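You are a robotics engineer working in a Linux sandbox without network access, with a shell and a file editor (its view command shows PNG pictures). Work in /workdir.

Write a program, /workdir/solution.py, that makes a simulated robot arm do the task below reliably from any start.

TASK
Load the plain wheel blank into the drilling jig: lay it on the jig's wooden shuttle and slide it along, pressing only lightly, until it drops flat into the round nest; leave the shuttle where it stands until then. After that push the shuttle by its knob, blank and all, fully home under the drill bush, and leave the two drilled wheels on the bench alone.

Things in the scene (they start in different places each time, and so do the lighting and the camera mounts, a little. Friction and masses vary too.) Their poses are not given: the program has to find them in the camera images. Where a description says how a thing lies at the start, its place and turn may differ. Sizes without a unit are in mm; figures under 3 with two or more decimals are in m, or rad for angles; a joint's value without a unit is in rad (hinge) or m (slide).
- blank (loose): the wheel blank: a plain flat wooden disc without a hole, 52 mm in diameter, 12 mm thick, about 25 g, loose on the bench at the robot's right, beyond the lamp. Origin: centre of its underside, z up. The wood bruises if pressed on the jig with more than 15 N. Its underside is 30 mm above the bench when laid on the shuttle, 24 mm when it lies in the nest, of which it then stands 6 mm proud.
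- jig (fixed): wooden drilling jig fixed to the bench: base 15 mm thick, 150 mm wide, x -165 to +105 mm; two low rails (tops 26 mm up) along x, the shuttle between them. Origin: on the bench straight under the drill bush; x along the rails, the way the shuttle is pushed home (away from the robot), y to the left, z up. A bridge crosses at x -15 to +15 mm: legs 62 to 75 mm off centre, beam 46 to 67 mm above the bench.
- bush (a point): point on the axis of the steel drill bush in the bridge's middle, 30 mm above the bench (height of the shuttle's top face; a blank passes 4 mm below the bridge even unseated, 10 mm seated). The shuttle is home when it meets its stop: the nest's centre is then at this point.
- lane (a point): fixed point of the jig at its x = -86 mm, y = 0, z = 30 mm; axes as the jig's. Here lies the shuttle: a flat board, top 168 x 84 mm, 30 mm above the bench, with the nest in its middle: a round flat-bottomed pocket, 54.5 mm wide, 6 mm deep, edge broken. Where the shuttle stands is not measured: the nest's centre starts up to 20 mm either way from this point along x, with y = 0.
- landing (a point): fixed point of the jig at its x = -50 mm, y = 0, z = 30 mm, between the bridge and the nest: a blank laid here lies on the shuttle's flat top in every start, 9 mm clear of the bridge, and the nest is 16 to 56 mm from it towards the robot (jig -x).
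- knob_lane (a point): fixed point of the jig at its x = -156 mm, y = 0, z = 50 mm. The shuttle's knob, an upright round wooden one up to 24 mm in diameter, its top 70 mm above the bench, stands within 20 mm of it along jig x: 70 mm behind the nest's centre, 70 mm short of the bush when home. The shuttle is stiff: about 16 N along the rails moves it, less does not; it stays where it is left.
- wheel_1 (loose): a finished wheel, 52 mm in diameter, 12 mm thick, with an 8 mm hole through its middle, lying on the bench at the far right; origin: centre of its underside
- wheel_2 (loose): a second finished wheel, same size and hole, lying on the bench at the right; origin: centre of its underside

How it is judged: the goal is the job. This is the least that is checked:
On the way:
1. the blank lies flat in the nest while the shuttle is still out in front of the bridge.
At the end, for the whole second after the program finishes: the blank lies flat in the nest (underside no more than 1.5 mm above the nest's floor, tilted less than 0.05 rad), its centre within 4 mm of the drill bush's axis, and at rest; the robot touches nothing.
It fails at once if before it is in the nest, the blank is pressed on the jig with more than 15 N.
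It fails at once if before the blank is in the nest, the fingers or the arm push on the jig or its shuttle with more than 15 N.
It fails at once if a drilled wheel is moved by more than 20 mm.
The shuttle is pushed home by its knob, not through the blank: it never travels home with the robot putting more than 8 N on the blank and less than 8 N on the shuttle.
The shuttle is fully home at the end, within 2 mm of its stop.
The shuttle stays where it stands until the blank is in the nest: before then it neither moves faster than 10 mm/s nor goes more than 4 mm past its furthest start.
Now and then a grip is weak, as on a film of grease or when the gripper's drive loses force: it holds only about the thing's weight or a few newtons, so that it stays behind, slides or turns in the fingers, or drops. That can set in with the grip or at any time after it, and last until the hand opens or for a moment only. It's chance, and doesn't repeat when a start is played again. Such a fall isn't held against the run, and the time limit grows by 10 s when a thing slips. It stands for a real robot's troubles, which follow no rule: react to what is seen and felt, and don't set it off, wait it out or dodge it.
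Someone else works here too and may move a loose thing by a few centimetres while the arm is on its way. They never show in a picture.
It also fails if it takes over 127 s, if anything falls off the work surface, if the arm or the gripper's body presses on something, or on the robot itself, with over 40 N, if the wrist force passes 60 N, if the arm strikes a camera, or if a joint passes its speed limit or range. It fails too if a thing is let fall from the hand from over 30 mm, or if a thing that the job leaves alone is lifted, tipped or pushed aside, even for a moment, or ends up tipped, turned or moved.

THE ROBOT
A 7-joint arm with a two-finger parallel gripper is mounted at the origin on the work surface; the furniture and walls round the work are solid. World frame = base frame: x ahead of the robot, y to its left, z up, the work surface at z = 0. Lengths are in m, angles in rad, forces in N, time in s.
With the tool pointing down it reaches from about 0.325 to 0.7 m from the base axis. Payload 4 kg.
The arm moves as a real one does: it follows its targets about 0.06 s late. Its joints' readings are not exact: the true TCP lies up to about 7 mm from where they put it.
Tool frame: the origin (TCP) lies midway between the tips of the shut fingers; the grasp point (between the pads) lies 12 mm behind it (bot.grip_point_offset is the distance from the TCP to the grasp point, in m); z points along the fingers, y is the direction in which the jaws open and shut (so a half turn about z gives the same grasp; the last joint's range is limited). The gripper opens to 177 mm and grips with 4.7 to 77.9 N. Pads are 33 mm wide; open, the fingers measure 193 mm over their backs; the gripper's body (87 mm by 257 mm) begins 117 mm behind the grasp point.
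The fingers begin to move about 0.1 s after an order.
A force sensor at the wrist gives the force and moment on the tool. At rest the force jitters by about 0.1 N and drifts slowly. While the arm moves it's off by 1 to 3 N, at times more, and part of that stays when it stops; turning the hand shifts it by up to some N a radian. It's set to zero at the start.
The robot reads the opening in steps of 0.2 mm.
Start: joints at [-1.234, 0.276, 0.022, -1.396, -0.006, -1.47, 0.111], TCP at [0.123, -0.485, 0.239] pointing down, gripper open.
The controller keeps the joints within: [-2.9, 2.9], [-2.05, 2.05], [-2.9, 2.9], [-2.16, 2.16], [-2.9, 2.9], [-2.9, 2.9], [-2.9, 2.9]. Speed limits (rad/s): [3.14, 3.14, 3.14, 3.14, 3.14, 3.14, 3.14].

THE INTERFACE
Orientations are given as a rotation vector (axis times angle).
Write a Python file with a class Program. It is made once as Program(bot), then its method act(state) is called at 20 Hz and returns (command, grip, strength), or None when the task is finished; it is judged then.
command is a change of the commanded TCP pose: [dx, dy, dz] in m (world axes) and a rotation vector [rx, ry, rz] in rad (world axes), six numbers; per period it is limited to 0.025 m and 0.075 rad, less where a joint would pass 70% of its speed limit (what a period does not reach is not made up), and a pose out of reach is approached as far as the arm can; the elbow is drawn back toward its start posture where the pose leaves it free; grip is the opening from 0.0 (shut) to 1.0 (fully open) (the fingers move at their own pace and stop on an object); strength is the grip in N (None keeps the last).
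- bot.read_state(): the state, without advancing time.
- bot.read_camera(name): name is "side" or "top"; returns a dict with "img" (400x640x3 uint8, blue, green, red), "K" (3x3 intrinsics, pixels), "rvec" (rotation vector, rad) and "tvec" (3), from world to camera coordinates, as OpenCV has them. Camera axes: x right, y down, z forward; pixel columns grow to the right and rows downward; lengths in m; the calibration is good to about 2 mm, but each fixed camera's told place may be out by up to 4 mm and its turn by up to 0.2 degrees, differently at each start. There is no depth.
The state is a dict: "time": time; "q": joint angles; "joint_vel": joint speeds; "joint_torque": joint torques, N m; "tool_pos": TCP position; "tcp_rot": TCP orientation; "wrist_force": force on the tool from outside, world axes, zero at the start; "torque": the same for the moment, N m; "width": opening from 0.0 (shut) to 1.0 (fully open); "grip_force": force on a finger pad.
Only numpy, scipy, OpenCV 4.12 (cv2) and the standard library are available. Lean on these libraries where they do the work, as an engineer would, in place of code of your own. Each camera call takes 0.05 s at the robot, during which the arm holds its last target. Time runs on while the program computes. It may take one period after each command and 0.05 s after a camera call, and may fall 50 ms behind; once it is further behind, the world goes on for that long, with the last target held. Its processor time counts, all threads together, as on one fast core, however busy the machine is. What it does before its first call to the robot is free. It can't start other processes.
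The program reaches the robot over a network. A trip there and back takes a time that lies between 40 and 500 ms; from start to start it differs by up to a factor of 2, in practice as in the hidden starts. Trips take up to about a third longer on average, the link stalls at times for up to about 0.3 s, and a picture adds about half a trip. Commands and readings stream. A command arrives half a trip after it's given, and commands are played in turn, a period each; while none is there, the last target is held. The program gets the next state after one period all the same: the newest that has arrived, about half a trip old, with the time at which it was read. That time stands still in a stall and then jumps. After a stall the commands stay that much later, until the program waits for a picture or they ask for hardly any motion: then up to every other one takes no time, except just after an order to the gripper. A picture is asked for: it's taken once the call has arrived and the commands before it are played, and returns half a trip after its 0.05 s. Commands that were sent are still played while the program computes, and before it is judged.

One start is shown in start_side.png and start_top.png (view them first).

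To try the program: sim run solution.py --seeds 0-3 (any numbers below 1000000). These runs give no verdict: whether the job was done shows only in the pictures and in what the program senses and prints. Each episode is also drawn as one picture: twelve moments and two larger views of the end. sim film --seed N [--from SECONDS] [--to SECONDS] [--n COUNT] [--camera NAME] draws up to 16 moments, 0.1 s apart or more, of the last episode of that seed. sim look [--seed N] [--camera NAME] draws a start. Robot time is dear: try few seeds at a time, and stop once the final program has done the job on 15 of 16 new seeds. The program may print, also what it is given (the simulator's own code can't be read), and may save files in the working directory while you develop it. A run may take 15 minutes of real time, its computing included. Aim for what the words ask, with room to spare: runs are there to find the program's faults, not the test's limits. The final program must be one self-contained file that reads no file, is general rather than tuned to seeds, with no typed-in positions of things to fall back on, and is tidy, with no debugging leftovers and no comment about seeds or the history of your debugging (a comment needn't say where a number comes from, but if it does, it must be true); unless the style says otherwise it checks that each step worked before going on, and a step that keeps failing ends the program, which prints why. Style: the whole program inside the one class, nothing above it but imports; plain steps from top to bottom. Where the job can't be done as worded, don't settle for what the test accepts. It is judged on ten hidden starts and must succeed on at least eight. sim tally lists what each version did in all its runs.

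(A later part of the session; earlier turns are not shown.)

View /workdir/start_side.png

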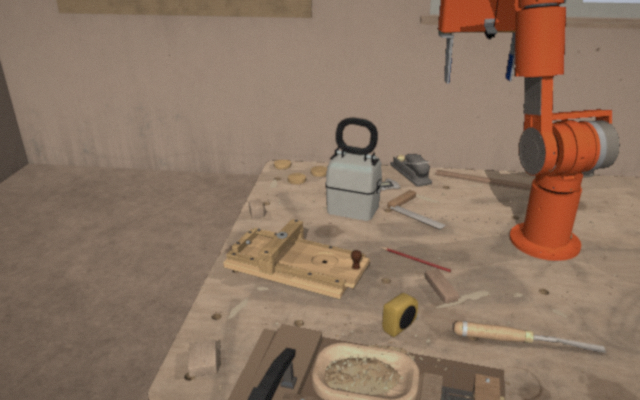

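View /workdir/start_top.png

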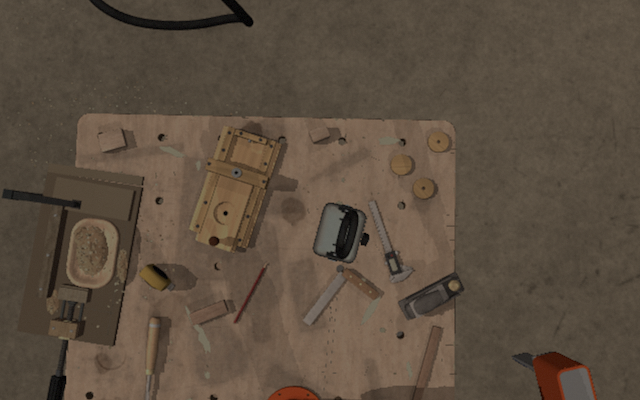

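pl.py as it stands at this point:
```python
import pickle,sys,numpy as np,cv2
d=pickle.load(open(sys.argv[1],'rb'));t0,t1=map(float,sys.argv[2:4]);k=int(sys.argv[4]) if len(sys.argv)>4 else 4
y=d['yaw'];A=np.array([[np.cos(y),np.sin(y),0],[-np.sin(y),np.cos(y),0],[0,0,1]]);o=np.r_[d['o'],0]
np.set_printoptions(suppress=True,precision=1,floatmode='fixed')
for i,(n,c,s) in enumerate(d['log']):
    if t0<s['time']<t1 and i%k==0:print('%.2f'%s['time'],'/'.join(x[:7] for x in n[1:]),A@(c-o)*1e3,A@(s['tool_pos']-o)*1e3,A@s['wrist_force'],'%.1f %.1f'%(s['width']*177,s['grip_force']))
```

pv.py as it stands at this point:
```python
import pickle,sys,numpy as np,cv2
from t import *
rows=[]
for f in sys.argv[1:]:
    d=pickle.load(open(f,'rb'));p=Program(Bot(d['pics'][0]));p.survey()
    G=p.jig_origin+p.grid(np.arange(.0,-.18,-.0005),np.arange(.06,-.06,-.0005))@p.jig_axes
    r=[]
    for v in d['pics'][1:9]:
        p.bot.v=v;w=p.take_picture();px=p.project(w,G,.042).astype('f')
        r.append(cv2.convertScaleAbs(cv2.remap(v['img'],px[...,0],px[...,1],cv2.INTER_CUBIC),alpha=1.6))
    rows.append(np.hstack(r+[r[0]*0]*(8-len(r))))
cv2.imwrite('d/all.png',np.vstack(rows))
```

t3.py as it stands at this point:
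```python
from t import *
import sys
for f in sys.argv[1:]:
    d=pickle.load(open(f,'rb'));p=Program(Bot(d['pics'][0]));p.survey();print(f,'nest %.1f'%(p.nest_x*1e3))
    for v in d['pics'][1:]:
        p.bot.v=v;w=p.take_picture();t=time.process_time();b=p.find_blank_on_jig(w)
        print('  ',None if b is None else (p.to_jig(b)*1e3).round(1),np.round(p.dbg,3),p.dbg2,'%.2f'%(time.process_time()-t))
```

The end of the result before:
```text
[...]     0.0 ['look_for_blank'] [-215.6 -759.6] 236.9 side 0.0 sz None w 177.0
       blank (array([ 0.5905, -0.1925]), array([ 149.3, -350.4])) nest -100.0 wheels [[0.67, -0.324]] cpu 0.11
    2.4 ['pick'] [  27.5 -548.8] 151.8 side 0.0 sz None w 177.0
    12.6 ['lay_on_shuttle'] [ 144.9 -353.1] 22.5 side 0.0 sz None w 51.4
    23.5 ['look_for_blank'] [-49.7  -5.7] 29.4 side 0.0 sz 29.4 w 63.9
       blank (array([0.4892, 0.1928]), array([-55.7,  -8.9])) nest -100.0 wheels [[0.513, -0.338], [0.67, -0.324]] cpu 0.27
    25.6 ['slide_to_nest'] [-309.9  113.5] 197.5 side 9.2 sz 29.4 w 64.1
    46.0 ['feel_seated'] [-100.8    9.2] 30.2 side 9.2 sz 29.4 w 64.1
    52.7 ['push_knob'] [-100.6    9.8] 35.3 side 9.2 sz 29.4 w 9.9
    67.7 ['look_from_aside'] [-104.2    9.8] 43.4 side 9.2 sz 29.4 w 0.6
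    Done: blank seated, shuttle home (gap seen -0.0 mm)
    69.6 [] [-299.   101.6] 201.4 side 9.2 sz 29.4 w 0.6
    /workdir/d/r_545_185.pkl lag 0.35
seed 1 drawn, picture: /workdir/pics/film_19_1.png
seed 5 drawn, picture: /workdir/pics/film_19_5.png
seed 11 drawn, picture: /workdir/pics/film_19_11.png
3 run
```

```bash
cd /workdir; cp d/r_588_147.pkl d/k_5a.pkl; cp d/r_545_185.pkl d/k_11a.pkl; cp d/r_596_146.pkl d/k_1a.pkl; python3 pl.py d/k_5a.pkl 21.5 25 3;echo;  python3 pl.py d/k_5a.pkl 33 53 5; echo;python3 pl.py d/k_5a.pkl 60 65.5 4;echo; python3 pl.py d/k_5a.pkl 75 80 4; python3 pv.py d/k_5a.pkl d/k_11a.pkl d/k_1a.pkl
```

View /workdir/d/all.png

```text
21.62 lay_on_/touch_d [-47.0   1.9  27.0] [-49.8  -0.0  30.3] [ 0.1 -0.7  1.1] 51.6 7.5
21.75 lay_on_/touch_d [-47.0   1.9  26.3] [-49.8  -0.0  29.8] [ 0.4 -0.9  1.1] 51.6 7.5
21.91 lay_on_/touch_d/rest/wait [-47.0   1.9  26.1] [-49.6   0.1  29.4] [-0.1 -0.4  3.6] 51.6 7.8
22.02 lay_on_/touch_d/rest/wait [-47.0   1.9  26.1] [-49.5   0.1  29.3] [-0.1 -0.6  6.8] 51.6 8.0
22.21 lay_on_/touch_d/rest/wait [-47.0   1.9  26.1] [-49.0   0.2  29.3] [-0.4 -0.2  8.5] 51.8 7.7
22.32 lay_on_/touch_d/rest/wait [-47.0   1.9  26.1] [-49.0   0.1  29.3] [-0.5 -0.2  8.3] 51.8 7.5
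22.49 lay_on_/set_ope/wait [-47.0   1.9  26.1] [-49.0   0.2  29.3] [-0.3 -0.2  8.1] 51.8 7.4
22.62 lay_on_/set_ope/wait [-47.0   1.9  26.1] [-49.0   0.2  29.3] [-0.2 -0.3  7.8] 51.8 7.5
22.80 lay_on_/set_ope/wait [-47.0   1.9  26.1] [-49.0  -3.4  29.4] [-3.3 -4.8 12.2] 59.1 5.9
22.94 lay_on_/set_ope/wait [-47.0   1.9  26.1] [-49.2  -5.7  29.4] [-4.7 -4.3 13.2] 63.7 6.9
23.09 lay_on_/set_ope/wait [-47.0   1.9  26.1] [-49.2  -5.7  29.4] [-4.6 -4.6 13.2] 63.9 6.7
23.25 lay_on_/feel_sh/touch_d/rest/wait [-47.0   1.9  26.1] [-49.2  -5.8  29.4] [-4.6 -4.6 13.4] 63.9 6.7
23.42 lay_on_/feel_sh/touch_d/rest/wait [-47.0   1.9  26.1] [-49.2  -5.8  29.4] [-4.5 -4.4 13.0] 63.9 6.6
23.56 lay_on_/feel_sh/touch_d/rest/wait [-47.0   1.9  26.1] [-49.2  -5.8  29.4] [-4.4 -4.3 12.8] 63.9 6.5
23.72 lay_on_/feel_sh/touch_d [-47.0   1.9  25.8] [-49.2  -5.8  29.4] [-4.2 -4.4 12.4] 63.9 6.3
23.86 lay_on_/feel_sh/touch_d [-47.0   1.9  24.9] [-49.1  -5.8  29.4] [-4.2 -4.3 12.4] 63.9 6.3
24.01 lay_on_/feel_sh/touch_d [-47.0   1.9  24.2] [-49.1  -5.8  29.4] [-4.5 -4.4 13.6] 63.9 6.9
24.13 lay_on_/feel_sh/touch_d/rest/wait [-47.0   1.9  24.2] [-49.1  -5.8  29.3] [-5.2 -4.7 17.0] 63.9 8.6
24.28 lay_on_/feel_sh/touch_d/rest/wait [-47.0   1.9  24.2] [-49.1  -5.8  29.3] [-5.6 -4.5 20.2] 63.9 10.2
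24.46 lay_on_/feel_sh/touch_d/rest/wait [-47.0   1.9  24.2] [-49.1  -5.7  29.3] [-5.4 -4.5 19.9] 63.9 10.0
24.59 look_fo/look_fr/travel/glide [-47.0   1.9  24.2] [-49.1  -5.8  29.3] [-5.4 -4.5 19.6] 63.9 9.9
24.75 look_fo/look_fr/travel/glide [-47.0   1.9  29.3] [-49.1  -5.8  29.3] [-5.3 -4.3 19.4] 63.9 9.8
24.89 look_fo/look_fr/travel/glide [-47.0   1.9  56.1] [-49.1  -5.8  29.3] [-5.1 -4.3 19.5] 63.9 9.7

33.17 slide_t/touch_d [-41.9   7.8  36.4] [-44.6   5.9  38.6] [ 0.4 -0.7  0.0] 72.0 0.0
33.43 slide_t/touch_d [-41.9   7.8  36.2] [-44.6   5.9  38.3] [ 0.2 -0.8  0.2] 72.0 0.0
33.67 slide_t/touch_d [-41.9   7.8  35.9] [-44.6   5.9  38.1] [ 0.3 -0.9 -0.3] 72.0 0.0
33.90 slide_t/touch_d [-41.9   7.8  35.7] [-44.6   6.0  37.9] [ 0.5 -0.7 -0.2] 72.0 0.0
34.17 slide_t/touch_d [-41.9   7.8  35.5] [-44.6   6.0  37.7] [ 0.3 -0.5  0.1] 72.0 0.0
34.42 slide_t/touch_d [-41.9   7.8  35.3] [-44.6   6.0  37.5] [ 0.2 -0.4 -0.2] 72.0 0.0
34.67 slide_t/touch_d [-41.9   7.8  35.1] [-44.6   6.0  37.3] [ 0.2 -0.4  0.0] 72.0 0.0
34.92 slide_t/touch_d [-41.9   7.8  34.9] [-44.5   6.0  37.1] [ 0.2 -0.4 -0.1] 72.0 0.0
35.17 slide_t/touch_d [-41.9   7.8  34.7] [-44.5   6.0  37.0] [ 0.3 -0.3 -0.0] 72.0 0.0
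35.42 slide_t/touch_d [-41.9   7.8  34.5] [-44.5   6.0  36.8] [ 0.2 -0.3  0.0] 72.0 0.0
35.67 slide_t/touch_d [-41.9   7.8  34.3] [-44.5   6.0  36.7] [ 0.2 -0.5 -0.0] 72.0 0.0
35.92 slide_t/touch_d [-41.9   7.8  34.0] [-44.6   6.0  36.2] [-0.0 -0.3  0.0] 72.0 0.0
36.18 slide_t/touch_d [-41.9   7.8  33.6] [-44.6   5.9  35.8] [ 0.2 -0.1  0.1] 72.0 0.0
36.42 slide_t/touch_d [-41.9   7.8  33.2] [-44.7   5.9  35.4] [ 0.3 -0.2 -0.1] 72.0 0.0
36.67 slide_t/rest/wait [-41.9   7.8  33.2] [-44.7   5.9  35.0] [ 0.4 -0.4 -0.1] 72.0 0.0
36.92 slide_t/rest/wait [-41.9   7.8  33.2] [-44.7   5.9  34.8] [ 0.3 -0.5  0.0] 72.0 0.0
37.17 slide_t/close_o/set_ope/wait [-41.9   7.8  33.2] [-44.7   5.9  34.7] [ 0.3 -0.6 -0.1] 72.0 0.0
37.42 slide_t/close_o/set_ope/wait [-41.9   7.8  33.2] [-44.7   5.9  34.7] [ 0.1 -0.5  0.1] 67.7 0.0
37.68 slide_t/close_o/set_ope/wait [-41.9   7.8  33.2] [-44.7   5.9  34.7] [ 0.2 -0.7  0.1] 51.2 12.0
37.88 slide_t [-43.6   8.6  33.1] [-44.7   5.9  34.7] [ 0.2 -0.8  0.1] 51.2 12.0
38.15 slide_t [-46.3   9.7  33.0] [-44.7   5.9  34.6] [-0.2 -0.4  6.2] 51.2 12.0
38.42 slide_t [-49.0  10.9  33.6] [-44.7   5.9  34.5] [2.7 0.2 8.0] 51.2 12.0
38.64 slide_t [-51.2  11.8  34.0] [-46.5   5.6  34.6] [ 2.9 -1.4  6.9] 51.2 12.0
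38.92 slide_t [-54.0  12.9  34.3] [-50.1   6.6  34.6] [ 1.9 -1.4  6.3] 51.2 12.0
39.18 slide_t [-56.6  13.6  34.6] [-53.5   8.2  34.6] [ 1.4 -1.2  5.5] 51.2 12.0
39.42 slide_t [-59.0  13.9  34.8] [-56.5   9.0  34.6] [ 1.1 -1.6  3.8] 51.2 12.0
39.67 slide_t [-61.5  13.9  34.7] [-61.4  11.3  34.9] [-0.2  0.2 -0.4] 51.2 12.0
39.92 slide_t [-64.0  13.4  34.6] [-63.7  12.3  36.1] [ 0.1 -0.6  0.3] 51.2 12.0
40.17 slide_t [-66.5  12.9  34.4] [-65.9  11.8  36.2] [ 0.5 -0.4 -0.1] 51.2 12.0
40.42 slide_t [-69.0  12.6  34.2] [-68.4  11.1  36.1] [-0.2 -1.1  0.2] 51.2 12.0
40.67 slide_t [-71.5  12.4  34.1] [-70.8  10.7  35.9] [ 0.4  0.0 -0.1] 51.2 12.0
40.93 slide_t [-74.1  12.2  33.9] [-73.5  10.5  35.8] [ 0.0 -0.8  0.4] 51.2 12.0
41.13 slide_t [-76.1  12.2  33.8] [-75.4  10.4  35.7] [ 0.0 -0.4  0.7] 51.2 12.0
41.42 slide_t [-79.0  12.1  33.6] [-78.1  10.3  35.5] [ 0.0 -0.2  0.0] 51.2 12.0
41.63 slide_t [-81.1  12.1  33.5] [-80.2  10.2  35.4] [-0.3 -0.5 -0.6] 51.2 12.0
41.90 slide_t [-83.8  12.1  33.3] [-83.0  10.2  35.2] [ 0.1 -0.1 -0.1] 51.2 12.0
42.17 slide_t [-86.5  12.0  33.1] [-86.0  10.2  35.0] [-0.9 -0.9  0.4] 51.2 12.0
42.42 slide_t [-89.0  12.0  32.9] [-88.3  10.2  34.8] [ 0.1 -0.7 -0.6] 51.2 12.0
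42.67 slide_t [-91.5  12.0  32.8] [-90.9  10.1  34.8] [-0.2 -0.4  0.2] 51.2 12.0
42.91 slide_t [-93.9  12.0  32.7] [-92.9  10.1  34.7] [ 0.7 -0.3  1.1] 51.2 12.0
43.17 slide_t [-96.5  12.0  32.7] [-95.4  10.0  34.7] [ 0.5 -0.8  2.0] 51.2 12.0
43.42 slide_t [-98.5  12.0  32.7] [-97.9  10.1  34.6] [ 0.7 -0.6  3.1] 51.2 12.0
43.68 slide_t [-100.1   12.0   32.9] [-100.4   10.2   34.6] [ 1.4 -1.0  4.1] 51.2 12.0
43.91 slide_t [-100.9   12.0   33.0] [-102.0   10.3   34.6] [ 0.9 -0.4  4.9] 51.2 12.0
44.17 slide_t [-101.5   11.9   33.2] [-103.4   10.2   34.6] [ 1.1 -0.6  4.5] 51.2 12.0
44.41 slide_t [-101.8   11.9   33.4] [-104.3   10.0   34.7] [ 0.9 -0.7  3.6] 51.2 12.0
44.67 slide_t/touch_d/rest/wait [-102.0   12.0   33.5] [-104.8    9.9   34.7] [ 0.9 -0.5  2.7] 51.2 12.0
44.93 slide_t/touch_d/rest/wait [-102.0   12.0   33.5] [-105.1    9.9   34.7] [ 0.7 -0.4  1.3] 51.2 12.0
45.18 slide_t/touch_d/rest/wait [-102.0   12.0   33.5] [-105.1    9.9   34.8] [ 0.3 -0.5  1.0] 51.2 12.0
45.39 slide_t/touch_d [-102.0   12.0   32.0] [-105.2    9.9   34.8] [ 0.2 -0.2  0.8] 51.2 12.0
45.65 slide_t/touch_d [-102.0   12.0   31.5] [-105.2    9.9   34.8] [-0.1 -0.6  0.6] 51.2 12.0
45.92 slide_t/touch_d [-102.0   12.0   31.3] [-104.9    9.9   34.7] [-1.1 -1.0  3.7] 51.2 12.0
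46.17 slide_t/touch_d/rest/wait [-102.0   12.0   31.2] [-104.4   10.0   34.6] [-1.8 -1.1  7.0] 51.2 12.0
46.42 slide_t/touch_d/rest/wait [-102.0   12.0   31.2] [-104.4   10.0   34.6] [-1.9 -1.4  8.0] 51.2 12.0
46.67 slide_t/set_ope/wait [-102.0   12.0   31.2] [-104.4   10.0   34.6] [-1.8 -1.6  7.6] 51.2 12.0
46.90 slide_t/set_ope/wait [-102.0   12.0   31.2] [-104.4   10.0   34.5] [-1.6 -1.6  7.7] 51.2 12.0
47.17 slide_t/set_ope/wait [-102.0   12.0   31.2] [-104.1   10.5   33.0] [-0.2 -0.7 -0.2] 63.9 0.0
47.41 feel_se/glide [-101.9   12.0   31.3] [-104.2   10.5   32.7] [-0.2 -0.1 -0.1] 64.1 0.0
47.67 feel_se/glide [-101.6   12.1   38.7] [-104.4   10.4   32.7] [-0.3 -0.5 -0.0] 64.1 0.0
47.90 feel_se/glide [-101.3   12.2   44.9] [-106.3    9.2   32.8] [-0.5 -0.2 -0.4] 64.1 0.0
48.18 feel_se/rest/wait [-101.3   12.2   44.9] [-104.7   10.1   44.7] [-0.6 -0.8  0.2] 64.1 0.0
48.42 feel_se/rest/wait [-101.3   12.2   44.9] [-104.5   10.3   46.2] [-0.4 -0.8  0.0] 64.1 0.0
48.68 feel_se/rest/wait [-101.3   12.2   44.9] [-104.3   10.4   46.5] [-0.2 -0.6  0.2] 64.1 0.0
48.91 feel_se/set_ope/wait [-101.3   12.2   44.9] [-104.3   10.4   46.6] [-0.5 -1.1  0.1] 64.1 0.0
49.15 feel_se/set_ope/wait [-101.3   12.2   44.9] [-104.1   10.1   46.6] [ 0.1 -0.7 -0.1] 54.5 0.0
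49.43 feel_se/set_ope/wait [-101.3   12.2   44.9] [-104.0   10.0   46.6] [-0.3 -0.9 -0.0] 11.2 0.0
49.67 feel_se/set_ope/wait [-101.3   12.2   44.9] [-104.0   10.2   46.6] [-0.4 -0.7 -0.2] 10.1 0.0
49.92 feel_se/touch_d/rest/wait [-101.3   12.2   44.9] [-104.1   10.2   46.6] [-0.5 -1.0  0.0] 9.9 0.0
50.18 feel_se/touch_d/rest/wait [-101.3   12.2   44.9] [-104.1   10.2   46.6] [-0.6 -1.1 -0.0] 9.9 0.0
50.42 feel_se/touch_d [-101.3   12.2   44.0] [-104.1   10.2   46.6] [-0.5 -1.0  0.0] 9.9 0.0
50.66 feel_se/touch_d [-101.3   12.2   43.0] [-104.1   10.2   46.6] [-0.6 -1.0  0.0] 9.9 0.0
50.93 feel_se/touch_d [-101.3   12.2   42.8] [-103.2   10.8   46.6] [-0.5 -0.3 -0.3] 9.9 0.0
51.17 feel_se/touch_d [-101.3   12.2   42.6] [-102.7   11.1   46.6] [ 0.1 -0.6  0.0] 9.9 0.0
51.42 feel_se/touch_d [-101.3   12.2   41.7] [-103.6   10.5   45.0] [-0.4 -0.2 -0.4] 9.9 0.0
51.67 feel_se/touch_d [-101.3   12.2   40.6] [-103.9   10.3   44.0] [ 0.1 -0.2  0.7] 9.9 0.0
51.93 feel_se/touch_d [-101.3   12.2   39.2] [-104.0   10.2   42.6] [-0.5 -0.3  0.0] 9.9 0.0
52.17 feel_se/touch_d [-101.3   12.2   38.1] [-104.0   10.2   41.4] [-0.4 -0.6  1.0] 9.9 0.4
52.42 feel_se/touch_d/rest/wait [-101.3   12.2   37.8] [-104.0   10.2   40.8] [-0.7 -0.8  4.9] 9.9 2.3
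52.64 feel_se/touch_d/rest/wait [-101.3   12.2   37.8] [-104.4    9.7   40.1] [-0.8 -1.6  5.3] 9.9 2.8
52.92 look_fo/look_fr/travel/glide [-101.3   12.2   39.7] [-104.4    9.7   40.1] [-0.7 -1.6  5.6] 9.9 2.8

60.11 slide_t/touch_d [-100.5   12.0   38.9] [-103.2   10.1   41.5] [-0.4 -0.2  0.4] 72.0 0.0
60.34 slide_t/touch_d [-100.5   12.0   38.6] [-103.2   10.2   41.2] [-0.4 -0.4  0.5] 72.0 0.0
60.54 slide_t/touch_d [-100.5   12.0   38.3] [-103.2   10.2   40.9] [-0.6 -0.5  0.3] 72.0 0.0
60.71 slide_t/touch_d [-100.5   12.0   38.1] [-103.2   10.2   40.7] [-0.5 -0.3  0.0] 72.0 0.0
60.94 slide_t/touch_d [-100.5   12.0   37.8] [-103.2   10.2   40.4] [-0.4 -0.6  0.2] 72.0 0.0
61.14 slide_t/touch_d [-100.5   12.0   37.6] [-103.2   10.2   40.2] [-0.4 -0.5  0.2] 72.0 0.0
61.34 slide_t/touch_d [-100.5   12.0   37.4] [-103.2   10.2   39.9] [-0.4 -0.6  0.4] 72.0 0.0
61.54 slide_t/touch_d [-100.5   12.0   36.8] [-103.3   10.1   39.3] [-0.2 -0.5  0.2] 72.0 0.0
61.74 slide_t/touch_d [-100.5   12.0   36.2] [-103.3   10.1   38.8] [-0.7 -0.4  0.1] 72.0 0.0
61.93 slide_t/touch_d [-100.5   12.0   35.7] [-103.3   10.1   38.3] [-0.3 -0.6  0.1] 72.0 0.0
62.15 slide_t/touch_d [-100.5   12.0   35.1] [-103.4   10.1   37.7] [-0.4 -0.5 -0.1] 72.0 0.0
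62.35 slide_t/touch_d [-100.5   12.0   34.7] [-103.3   10.1   37.3] [-0.2 -0.3  0.1] 72.0 0.0
62.54 slide_t/touch_d [-100.5   12.0   34.0] [-103.4   10.1   36.6] [-0.4 -0.5  0.2] 72.0 0.0
62.74 slide_t/touch_d [-100.5   12.0   33.6] [-103.3   10.1   36.2] [-0.0 -0.5  0.2] 72.0 0.0
62.93 slide_t/touch_d [-100.5   12.0   32.9] [-103.4   10.1   35.5] [-0.1 -0.9  0.4] 72.0 0.0
63.15 slide_t/rest/wait [-100.5   12.0   32.8] [-103.3   10.1   35.1] [-0.1 -0.8  0.3] 72.0 0.0
63.34 slide_t/rest/wait [-100.5   12.0   32.8] [-103.4   10.1   34.4] [-0.4 -0.5  0.2] 72.0 0.0
63.52 slide_t/rest/wait [-100.5   12.0   32.8] [-103.3   10.1   34.4] [-0.4 -0.4  0.6] 72.0 0.0
63.74 slide_t/close_o/set_ope/wait [-100.5   12.0   32.8] [-103.3   10.1   34.4] [-0.5 -0.6  0.3] 72.0 0.0
63.90 slide_t/close_o/set_ope/wait [-100.5   12.0   32.8] [-103.3   10.1   34.3] [-0.4 -0.6  0.5] 72.0 0.0
64.14 slide_t/close_o/set_ope/wait [-100.5   12.0   32.8] [-103.5    9.3   34.8] [-0.3 -0.4 13.4] 43.9 13.5
64.34 slide_t/set_ope/wait [-100.5   12.0   32.8] [-103.6    9.3   34.9] [-0.0 -0.3 11.4] 43.9 12.3
64.53 slide_t/set_ope/wait [-100.5   12.0   32.8] [-103.6    9.3   34.9] [-0.0 -0.2 11.9] 43.9 12.4
64.73 slide_t/set_ope/wait [-100.5   12.0   32.8] [-103.5   10.0   34.9] [-0.5  0.2 13.3] 48.3 6.3
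64.94 slide_t/set_ope/wait [-100.5   12.0   32.8] [-104.2    9.4   34.0] [-0.7 -0.5 -0.1] 71.2 0.0
65.12 slide_t/set_ope/wait [-100.5   12.0   32.8] [-103.3    9.6   33.9] [-0.2 -0.6 -0.3] 72.0 0.0
65.33 look_fo/look_fr/travel/glide [-100.5   12.0   34.6] [-103.3    9.7   34.0] [ 0.0 -0.6  0.3] 72.0 0.0

75.05 slide_t/touch_d [-100.7   11.7   37.2] [-103.5    9.8   39.6] [-0.1 -0.4  0.2] 72.0 0.0
75.24 slide_t/touch_d [-100.7   11.7   36.8] [-103.5    9.8   39.1] [-0.0 -0.3  0.1] 72.0 0.0
75.42 slide_t/touch_d [-100.7   11.7   36.3] [-103.5    9.8   38.7] [-0.0 -0.1 -0.4] 72.0 0.0
75.63 slide_t/touch_d [-100.7   11.7   36.0] [-103.5    9.8   38.3] [-0.3  0.3 -0.3] 72.0 0.0
75.85 slide_t/touch_d [-100.7   11.7   35.3] [-103.6    9.7   37.7] [-0.1 -0.0 -0.1] 72.0 0.0
76.04 slide_t/touch_d [-100.7   11.7   35.2] [-103.5    9.8   37.6] [-0.0 -0.3 -0.1] 72.0 0.0
76.23 slide_t/touch_d [-100.7   11.7   34.5] [-103.6    9.7   36.9] [ 0.0 -0.6 -0.2] 72.0 0.0
76.44 slide_t/touch_d [-100.7   11.7   34.3] [-103.5    9.8   36.7] [-0.1 -0.8  0.2] 72.0 0.0
76.61 slide_t/touch_d [-100.7   11.7   33.8] [-103.6    9.7   36.1] [-0.2 -0.6  0.2] 72.0 0.0
76.82 slide_t/touch_d [-100.7   11.7   33.5] [-103.5    9.8   35.8] [-0.0 -0.0  0.0] 72.0 0.0
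77.02 slide_t/touch_d [-100.7   11.7   33.0] [-103.5    9.8   35.4] [ 0.2 -0.3 -0.1] 72.0 0.0
77.26 slide_t/rest/wait [-100.7   11.7   33.0] [-103.6    9.8   34.8] [-0.0 -0.5 -0.2] 72.0 0.0
77.46 slide_t/rest/wait [-100.7   11.7   33.0] [-103.5    9.8   34.6] [-0.1 -0.6 -0.2] 72.0 0.0
77.65 slide_t/close_o/set_ope/wait [-100.7   11.7   33.0] [-103.6    9.8   34.6] [-0.3 -0.4 -0.0] 72.0 0.0
77.83 slide_t/close_o/set_ope/wait [-100.7   11.7   33.0] [-103.5    9.7   34.6] [-0.1 -0.4 -0.3] 72.0 0.0
78.04 slide_t/close_o/set_ope/wait [-100.7   11.7   33.0] [-103.6    9.7   34.6] [-0.2 -0.3 -0.2] 58.2 0.0
78.25 slide_t/close_o/set_ope/wait [-100.7   11.7   33.0] [-102.8   13.0   35.2] [-1.4  5.4 13.7] 17.6 6.8
78.45 slide_t/close_o/set_ope/wait [-100.7   11.7   33.0] [-102.7   12.9   35.2] [-0.8  2.6 14.4] 0.6 7.1
78.65 slide_t/set_ope/wait [-100.7   11.7   33.0] [-102.6   12.9   35.2] [-0.4  2.1 14.1] 0.6 7.0
78.85 slide_t/set_ope/wait [-100.7   11.7   33.0] [-102.7   12.9   35.2] [-0.2  2.2 13.9] 0.6 7.0
79.05 slide_t/set_ope/wait [-100.7   11.7   33.0] [-102.7   10.3   35.2] [ 1.6 -3.8 11.8] 5.9 6.3
79.25 slide_t/set_ope/wait [-100.7   11.7   33.0] [-101.8   -3.8   35.8] [ -4.1 -17.4  19.1] 43.1 9.1
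79.46 slide_t/set_ope/wait [-100.7   11.7   33.0] [-101.8   -9.9   36.1] [ -7.2 -23.3  27.5] 56.5 13.2
79.64 slide_t/set_ope/wait [-100.7   11.7   33.0] [-101.8  -10.1   36.1] [ -7.2 -23.1  27.6] 56.9 13.3
79.83 look_fo/look_fr/travel/glide [-100.7   11.7   38.1] [-101.8  -10.1   36.1] [ -7.2 -23.2  27.8] 56.9 13.4
```

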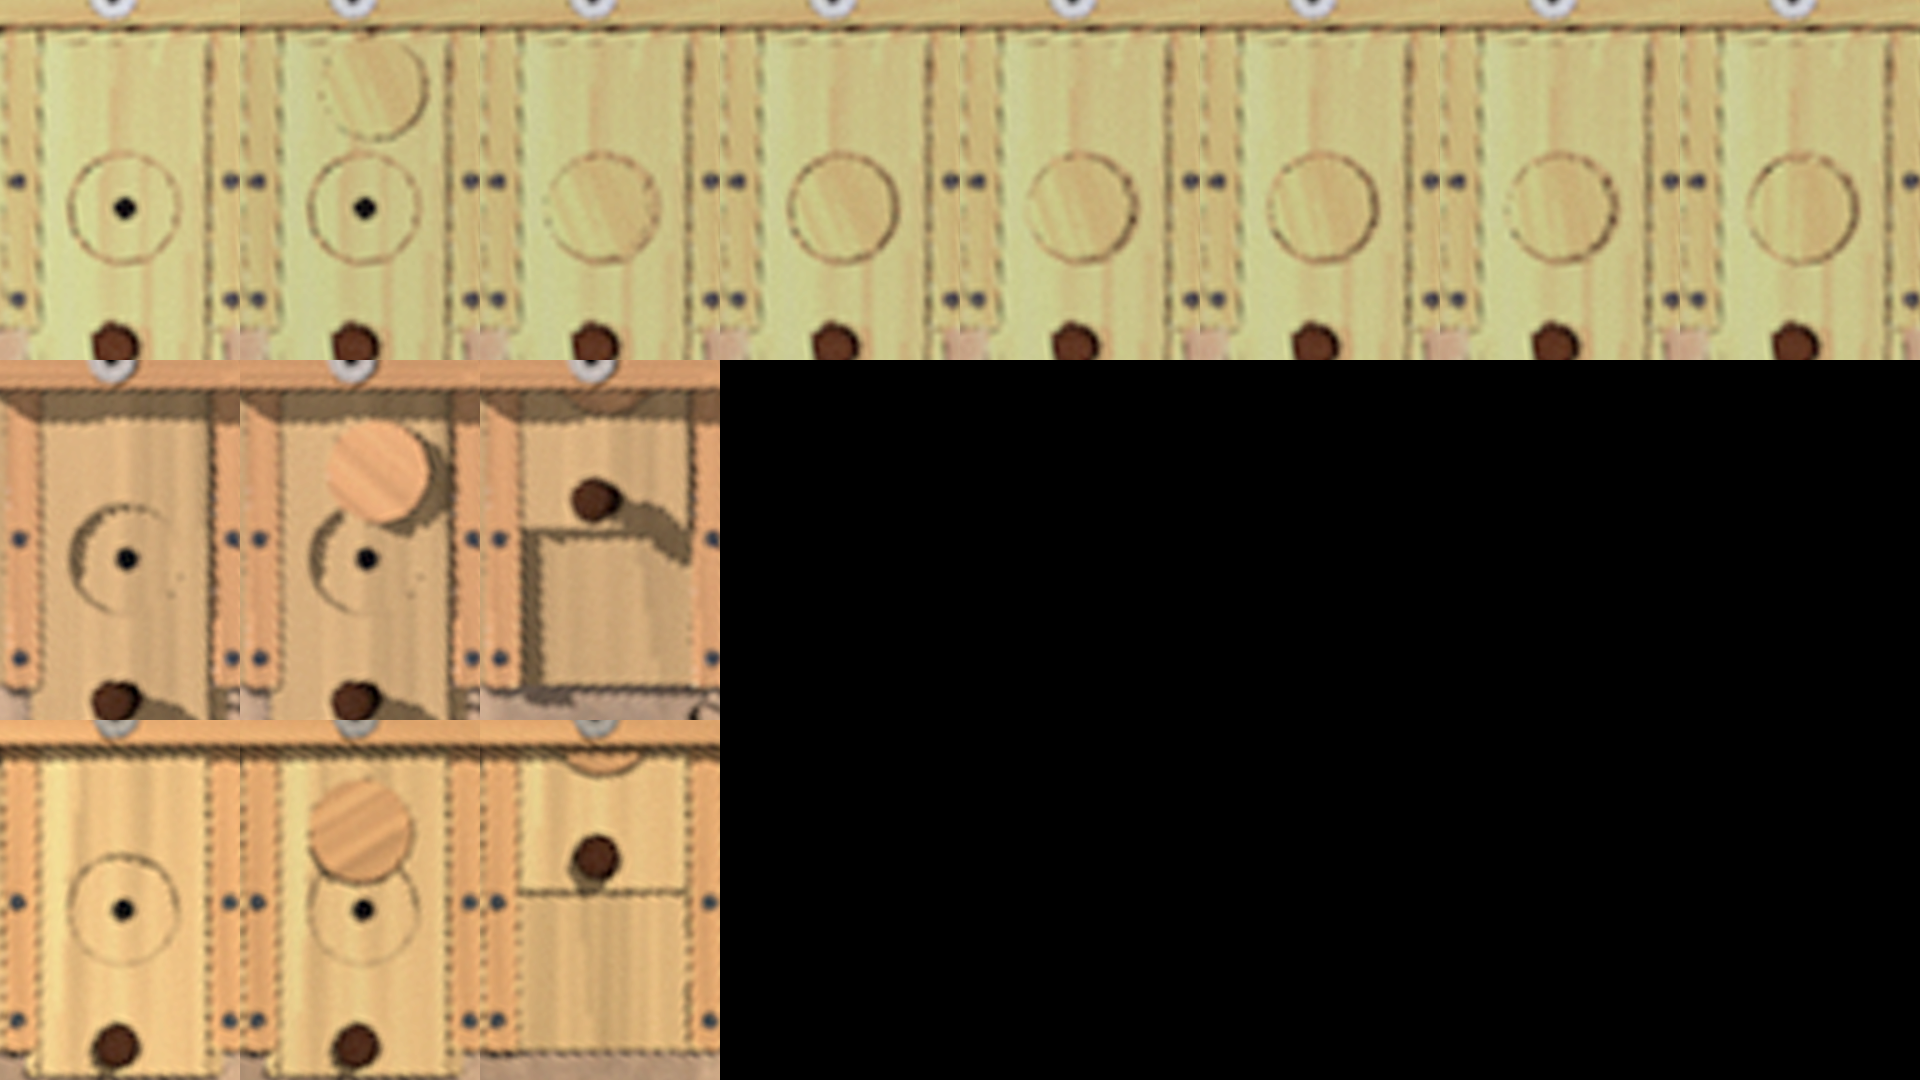

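```bash
cd /workdir; python3 t3.py d/k_5a.pkl d/k_11a.pkl d/k_1a.pkl | sed 's/np.float64//g'; cat > tq.py <<'E'
import pickle,sys,numpy as np
np.set_printoptions(suppress=True,precision=3,floatmode='fixed')
d=pickle.load(open(sys.argv[1],'rb'));t0,t1,t2=map(float,sys.argv[2:5]);k=int(sys.argv[5])
y=d['yaw'];A=np.array([[np.cos(y),np.sin(y),0],[-np.sin(y),np.cos(y),0],[0,0,1]]);o=np.r_[d['o'],0]
W=lambda s:np.r_[A@s['wrist_force'],A@s['torque']]
z=np.mean([W(s) for n,c,s in d['log'] if t0-.3<s['time']<t0],0)
for i,(n,c,s) in enumerate(d['log']):
    if t1<s['time']<t2 and i%k==0:print('%.2f'%s['time'],n[-1][:6],(A@(s['tool_pos']-o)*1e3).round(1),W(s)-z)
E
python3 tq.py d/k_5a.pkl 37.3 37 47.4 4; echo;python3 tq.py d/k_4a.pkl 46.7 49 53.5 4; echo; python3 tq.py d/k_5a.pkl 77.8 79.4 80 4;echo;python3 tq.py d/k_1a.pkl 54 58 66 10
```

```text
d/k_5a.pkl nest -103.4
   [-122.2  -25. ] [0.043 0.043] [([27.5, -23.8, 4.1, 6.0], (0.158)), ([27.0, -24.0, -2.6, 11.3], (0.158)), ([26.4, -12.3, -35.5, 9.4], (0.186)), ([24.5, -11.7, -7.0, 1.0], (0.19))] 0.30
   [-42.9  -9.9] [0.142 0.062] [([2.6, 0.9, 0.7, 1.5], (0.273)), ([2.4, 2.3, 1.0, 1.8], (0.265)), ([2.5, 1.4, 0.9, 2.3], (0.266)), ([2.3, 1.2, -1.0, -3.7], (0.277))] 0.30
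   [-103.3   -0.2] [0.158 0.066] [([1.5, 4.2, 1.4, -1.1], (0.25)), ([2.0, 2.1, 0.4, 1.4], (0.237)), ([2.1, 3.7, -0.2, -0.0], (0.261)), ([2.0, 4.3, 0.6, -2.5], (0.253))] 0.25
   [-103.8   -0.6] [0.144 0.068] [([-3.5, 2.4, 1.0, 1.1], (0.228)), ([-1.6, -0.2, 0.3, 1.3], (0.261)), ([-3.5, 2.4, 0.9, 1.1], (0.228)), ([-3.7, 1.8, -0.3, -0.7], (0.238))] 0.28
   [-103.6    0.6] [0.171 0.067] [([1.7, 3.1, 1.1, 0.1], (0.231)), ([1.7, 3.1, 1.1, 0.3], (0.231)), ([1.8, 2.9, 0.7, 0.9], (0.229)), ([1.9, 2.9, -2.7, -9.0], (0.241))] 0.24
   [-103.4   -0.2] [0.165 0.066] [([-0.3, 4.9, 0.5, 1.1], (0.231)), ([-0.2, 4.9, 0.5, 0.8], (0.24)), ([-0.3, 4.9, -0.4, 1.1], (0.24)), ([-0.3, 4.5, -0.7, -2.1], (0.243))] 0.27
   [-103.3    0.4] [0.175 0.067] [([2.2, 5.3, 0.6, 0.9], (0.238)), ([1.9, 5.9, 1.0, -0.7], (0.242)), ([2.4, 5.1, 0.4, 1.5], (0.236)), ([2.2, 5.6, 0.2, -0.3], (0.245))] 0.27
   [-104.7    0.2] [0.177 0.067] [([1.2, 4.8, 0.1, 0.1], (0.241)), ([1.1, 4.8, 0.5, 0.6], (0.24)), ([0.9, 5.1, 1.5, -0.4], (0.238)), ([1.0, 4.3, -0.7, -1.6], (0.242))] 0.26
d/k_11a.pkl nest -100.0
   [-34.8 -67.6] [0.052 0.051] [([0.8, 1.5, 2.2, -0.3], (1.281)), ([0.1, -0.2, 0.4, 1.7], (1.261)), ([0.5, 1.6, 0.1, 2.2], (1.278)), ([0.8, 1.6, 1.8, -0.8], (1.282))] 0.26
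   [-55.7  -8.9] [0.192 0.106] [([-1.1, 0.5, 7.6, -5.6], (0.277)), ([-0.4, 1.3, -7.9, -6.7], (0.135)), ([-0.4, 1.3, -7.9, -6.7], (0.135)), ([-0.4, 1.3, -7.9, -6.6], (0.135))] 0.23
   [-115.3   -8.9] [0.13  0.128] [([-10.0, -1.0, 35.4, -19.4], (0.563)), ([-15.5, -7.3, 4.5, 16.2], (0.543)), ([-4.4, 5.0, -13.1, -11.1], (0.63)), ([-8.2, 0.6, 38.4, -21.7], (0.557))] 0.30
d/k_1a.pkl nest -93.3
   [-141.1   26.6] [0.045 0.044] [([11.1, 1.8, -0.7, 2.6], (0.485)), ([11.4, 0.1, -0.2, -0.2], (0.475)), ([14.3, 0.4, -8.3, 4.5], (0.444)), ([10.5, 2.5, -5.4, -8.2], (0.5))] 0.29
   [-55.3   0.1] [0.197 0.072] [([-0.2, 0.5, 1.0, 2.4], (0.116)), ([-0.3, 0.0, -0.0, 1.5], (0.101)), ([-0.3, 0.0, -0.0, 1.5], (0.101)), ([-0.3, -0.3, -0.2, -0.5], (0.118))] 0.26
   [-106.7    2.5] [0.136 0.121] [([-13.7, -3.8, 20.8, 7.3], (0.605)), ([8.6, 2.4, 0.1, 1.0], (0.694)), ([9.1, 2.9, -14.6, -3.8], (0.694)), ([8.1, 4.7, 6.8, -18.5], (0.691))] 0.29
37.01 wait [-44.700   5.900  34.800] [-0.028  0.115  0.140 -0.002  0.000 -0.003]
37.19 wait [-44.700   5.900  34.700] [-0.035 -0.005  0.029 -0.001 -0.003  0.002]
37.42 wait [-44.700   5.900  34.700] [-0.009  0.025  0.126  0.003  0.001 -0.003]
37.61 wait [-44.700   5.900  34.700] [ 0.031 -0.292  0.088 -0.017 -0.009  0.004]
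37.81 slide_ [-44.700   5.900  34.700] [-0.099 -0.210  0.103 -0.029 -0.002  0.000]
38.02 slide_ [-44.700   5.900  34.700] [-0.033 -0.343  0.409 -0.037  0.029 -0.004]
38.19 slide_ [-44.700   5.900  34.500] [-0.215 -0.125  9.197  0.031  0.010  0.010]
38.42 slide_ [-44.700   5.900  34.500] [ 2.601  0.669  8.061  0.170 -0.692  0.015]
38.60 slide_ [-45.900   5.600  34.500] [ 3.011 -0.911  7.240 -0.005 -0.682  0.020]
38.83 slide_ [-49.100   6.200  34.600] [ 1.483 -1.210  6.300 -0.111 -0.477  0.003]
39.03 slide_ [-51.300   7.100  34.600] [ 1.908 -0.893  5.524 -0.124 -0.442  0.006]
39.23 slide_ [-54.000   8.400  34.600] [ 1.038 -0.495  5.847 -0.088 -0.359  0.005]
39.42 slide_ [-56.500   9.000  34.600] [ 0.999 -1.109  3.810 -0.016 -0.252 -0.012]
39.62 slide_ [-61.000  10.800  34.800] [-0.078  0.514 -0.480 -0.016  0.032  0.007]
39.82 slide_ [-62.800  12.100  35.800] [-0.578  0.039 -0.434  0.001  0.012 -0.007]
40.02 slide_ [-64.500  12.200  36.200] [-0.002  0.129  0.066  0.002 -0.014  0.003]
40.22 slide_ [-66.300  11.700  36.200] [ 0.050 -0.080 -0.127 -0.002 -0.002 -0.002]
40.42 slide_ [-68.400  11.100  36.100] [-0.369 -0.642  0.295 -0.010  0.021  0.011]
40.63 slide_ [-70.300  10.800  36.000] [ 0.082  0.431 -0.150  0.008 -0.007 -0.014]
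40.81 slide_ [-72.200  10.600  35.900] [-0.172 -0.262  0.300  0.002  0.012  0.006]
41.02 slide_ [-74.400  10.500  35.700] [-0.107 -0.696 -0.037 -0.017  0.009  0.007]
41.18 slide_ [-75.800  10.400  35.600] [ 0.168  0.157  0.211  0.021 -0.016 -0.007]
41.42 slide_ [-78.100  10.300  35.500] [-0.129  0.317  0.093  0.018  0.015 -0.000]
41.58 slide_ [-79.500  10.200  35.400] [ 0.264 -0.268 -0.337  0.013 -0.017 -0.007]
41.83 slide_ [-82.200  10.200  35.300] [ 0.031 -0.028  0.054  0.004  0.002  0.002]
42.02 slide_ [-84.700  10.200  35.100] [-0.389 -0.300 -0.245  0.015  0.036 -0.006]
42.23 slide_ [-86.300  10.200  35.000] [-0.339 -0.154 -0.093  0.007  0.004  0.009]
42.42 slide_ [-88.300  10.200  34.800] [-0.077 -0.209 -0.578 -0.018  0.004  0.011]
42.62 slide_ [-90.400  10.100  34.800] [-0.578 -0.050  0.249 -0.007  0.012  0.031]
42.82 slide_ [-92.100  10.100  34.800] [-0.233  0.119  0.757  0.033 -0.055 -0.002]
43.02 slide_ [-94.000  10.000  34.700] [ 0.962  0.223  1.601  0.060 -0.140  0.002]
43.23 slide_ [-95.900  10.000  34.700] [ 0.407 -0.048  2.934  0.029 -0.182  0.006]
43.42 slide_ [-97.900  10.100  34.600] [ 0.533 -0.115  3.175  0.069 -0.233 -0.007]
43.62 slide_ [-99.900  10.200  34.600] [ 0.855 -0.136  3.957  0.107 -0.249 -0.005]
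43.83 slide_ [-101.500   10.200   34.600] [ 0.830  0.240  4.658  0.110 -0.239  0.005]
44.02 slide_ [-102.800   10.200   34.600] [ 0.753  0.210  4.645  0.131 -0.279 -0.005]
44.21 slide_ [-103.600   10.100   34.600] [ 1.065 -0.248  4.629  0.150 -0.301 -0.009]
44.41 slide_ [-104.300   10.000   34.700] [ 0.784 -0.216  3.688  0.153 -0.272 -0.010]
44.62 slide_ [-104.700   10.000   34.700] [ 0.919  0.028  3.474  0.137 -0.213  0.001]
44.80 wait [-104.900    9.900   34.700] [ 0.897 -0.084  2.111  0.079 -0.183 -0.008]
44.99 wait [-105.100    9.900   34.800] [ 0.335  0.084  1.371  0.050 -0.127 -0.007]
45.23 touch_ [-105.200    9.900   34.800] [ 0.264  0.147  1.057  0.047 -0.081 -0.001]
45.39 touch_ [-105.200    9.900   34.800] [ 0.072  0.241  0.815  0.049 -0.059 -0.007]
45.60 touch_ [-105.200    9.900   34.800] [-0.363 -0.031  0.641  0.018  0.059  0.001]
45.83 touch_ [-105.200    9.800   34.700] [-0.622 -0.156  2.748 -0.005  0.183  0.002]
46.01 touch_ [-104.700   10.000   34.700] [-1.050 -0.392  3.895 -0.061  0.265  0.022]
46.20 wait [-104.400   10.000   34.600] [-1.983 -0.688  7.306 -0.022  0.423  0.026]
46.42 wait [-104.400   10.000   34.600] [-2.029 -0.877  8.019 -0.053  0.437  0.023]
46.63 wait [-104.500   10.000   34.500] [-1.876 -1.073  7.707 -0.088  0.411  0.029]
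46.83 wait [-104.400   10.000   34.600] [-1.715 -1.044  7.532 -0.087  0.399  0.019]
47.02 wait [-104.000   10.500   33.500] [-0.387 -0.371  0.009 -0.003  0.023  0.018]
47.23 wait [-104.200   10.500   32.800] [-0.525  0.074 -0.160 -0.005  0.035  0.008]

49.16 slide_ [-63.800   8.700  32.300] [ 1.602  0.452  5.027  0.014 -0.381  0.000]
49.34 slide_ [-65.200   8.700  32.200] [ 2.402  0.361  5.409  0.052 -0.426 -0.004]
49.59 slide_ [-68.200   8.700  32.200] [ 2.636  0.552  4.634  0.107 -0.366 -0.001]
49.79 slide_ [-70.600   8.700  32.200] [ 1.649  0.375  4.590  0.113 -0.298 -0.007]
49.99 slide_ [-73.100   8.600  32.200] [ 0.916 -0.105  3.397  0.094 -0.147 -0.010]
50.19 slide_ [-74.700   8.500  32.300] [ 0.761 -0.364  2.113  0.080 -0.139 -0.015]
50.38 slide_ [-76.900   8.500  32.300] [ 0.745  0.486  0.083  0.046 -0.103  0.002]
50.59 slide_ [-78.800   8.500  32.400] [ 0.793  0.206 -0.064  0.021 -0.039 -0.004]
50.77 slide_ [-79.800   8.800  32.500] [ 0.899  0.016 -0.470  0.010 -0.036 -0.001]
50.96 slide_ [-80.600   8.900  32.600] [ 1.117  0.182 -0.845 -0.005 -0.041  0.008]
51.14 wait [-81.100   9.000  32.500] [ 1.329  0.189 -0.514  0.022 -0.040  0.002]
51.34 wait [-81.300   9.000  32.400] [ 0.979  0.294 -0.149  0.014 -0.037 -0.001]
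51.52 touch_ [-81.300   9.000  32.400] [ 1.127  0.410  0.218  0.014 -0.056 -0.011]
51.77 touch_ [-81.400   9.000  32.400] [ 1.146  0.311  0.118  0.006 -0.055 -0.003]
51.97 touch_ [-81.400   9.000  32.400] [ 0.911  0.129  0.262 -0.020 -0.022  0.002]
52.17 touch_ [-81.400   9.000  32.200] [0.848 0.112 3.236 0.040 0.044 0.016]
52.39 wait [-81.300   9.000  32.200] [ 0.612 -0.017  4.958  0.074  0.071  0.002]
52.56 wait [-81.300   9.000  32.200] [ 0.211 -0.284  5.658  0.040  0.140  0.011]
52.79 wait [-81.300   9.000  32.100] [ 0.275 -0.294  6.022  0.033  0.148  0.004]
52.94 wait [-81.300   9.000  32.100] [ 0.207 -0.138  5.796  0.027  0.141  0.004]
53.17 wait [-81.400   9.000  31.600] [ 0.751  0.338  0.712  0.004 -0.015 -0.004]
53.39 wait [-81.700   8.700  30.400] [ 0.962  0.175  0.466 -0.002 -0.020 -0.004]

79.46 wait [-101.800   -9.900   36.100] [ -7.040 -22.880  27.649  -5.372   1.852   0.174]
79.64 wait [-101.800  -10.100   36.100] [ -7.067 -22.708  27.771  -5.338   1.894   0.189]
79.83 glide [-101.800  -10.100   36.100] [ -7.012 -22.812  27.984  -5.324   1.903   0.186]

58.42 push_k [-117.100    0.000   42.700] [-15.849   0.891   8.751   0.196   3.983  -0.010]
58.92 push_k [-105.800    0.100   42.700] [-16.584   1.223   7.781   0.152   4.038  -0.021]
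59.42 push_k [-97.400   0.200  42.700] [-15.504   0.851   6.077   0.178   3.873  -0.012]
59.92 push_k [-94.400   0.200  42.800] [-15.716   0.671   5.270   0.195   3.908  -0.018]
60.42 push_k [-93.100   0.300  42.800] [-16.393   0.734   4.211   0.190   3.901  -0.015]
60.92 push_k [-92.500   0.200  42.800] [-16.208   0.910   3.611   0.194   3.909  -0.017]
61.42 push_k [-92.100   0.200  42.800] [-16.582   1.119   3.104   0.245   3.975  -0.021]
61.93 push_k [-92.100   0.200  42.900] [-17.783   1.526   3.685   0.333   4.274  -0.019]
62.42 push_k [-92.100   0.200  42.900] [-18.767   1.745   4.189   0.411   4.521  -0.008]
62.88 push_k [-92.100   0.200  42.900] [-19.638   1.688   4.383   0.497   4.786  -0.007]
63.40 push_k [-92.100   0.200  42.900] [-20.892   2.180   4.982   0.579   5.108  -0.006]
63.92 push_k [-92.100   0.100  42.900] [-21.794   2.511   5.776   0.641   5.397  -0.005]
64.42 push_k [-92.100   0.000  42.900] [-23.368   2.674   6.639   0.684   5.689  -0.011]
64.92 push_k [-92.100   0.000  42.900] [-24.409   3.049   7.303   0.783   5.989  -0.008]
65.42 glide [-92.200   0.100  43.000] [-25.494   3.488   7.844   0.849   6.273  -0.000]
65.92 glide [-92.100   0.000  43.000] [-26.435   3.669   8.314   0.874   6.446  -0.006]
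```

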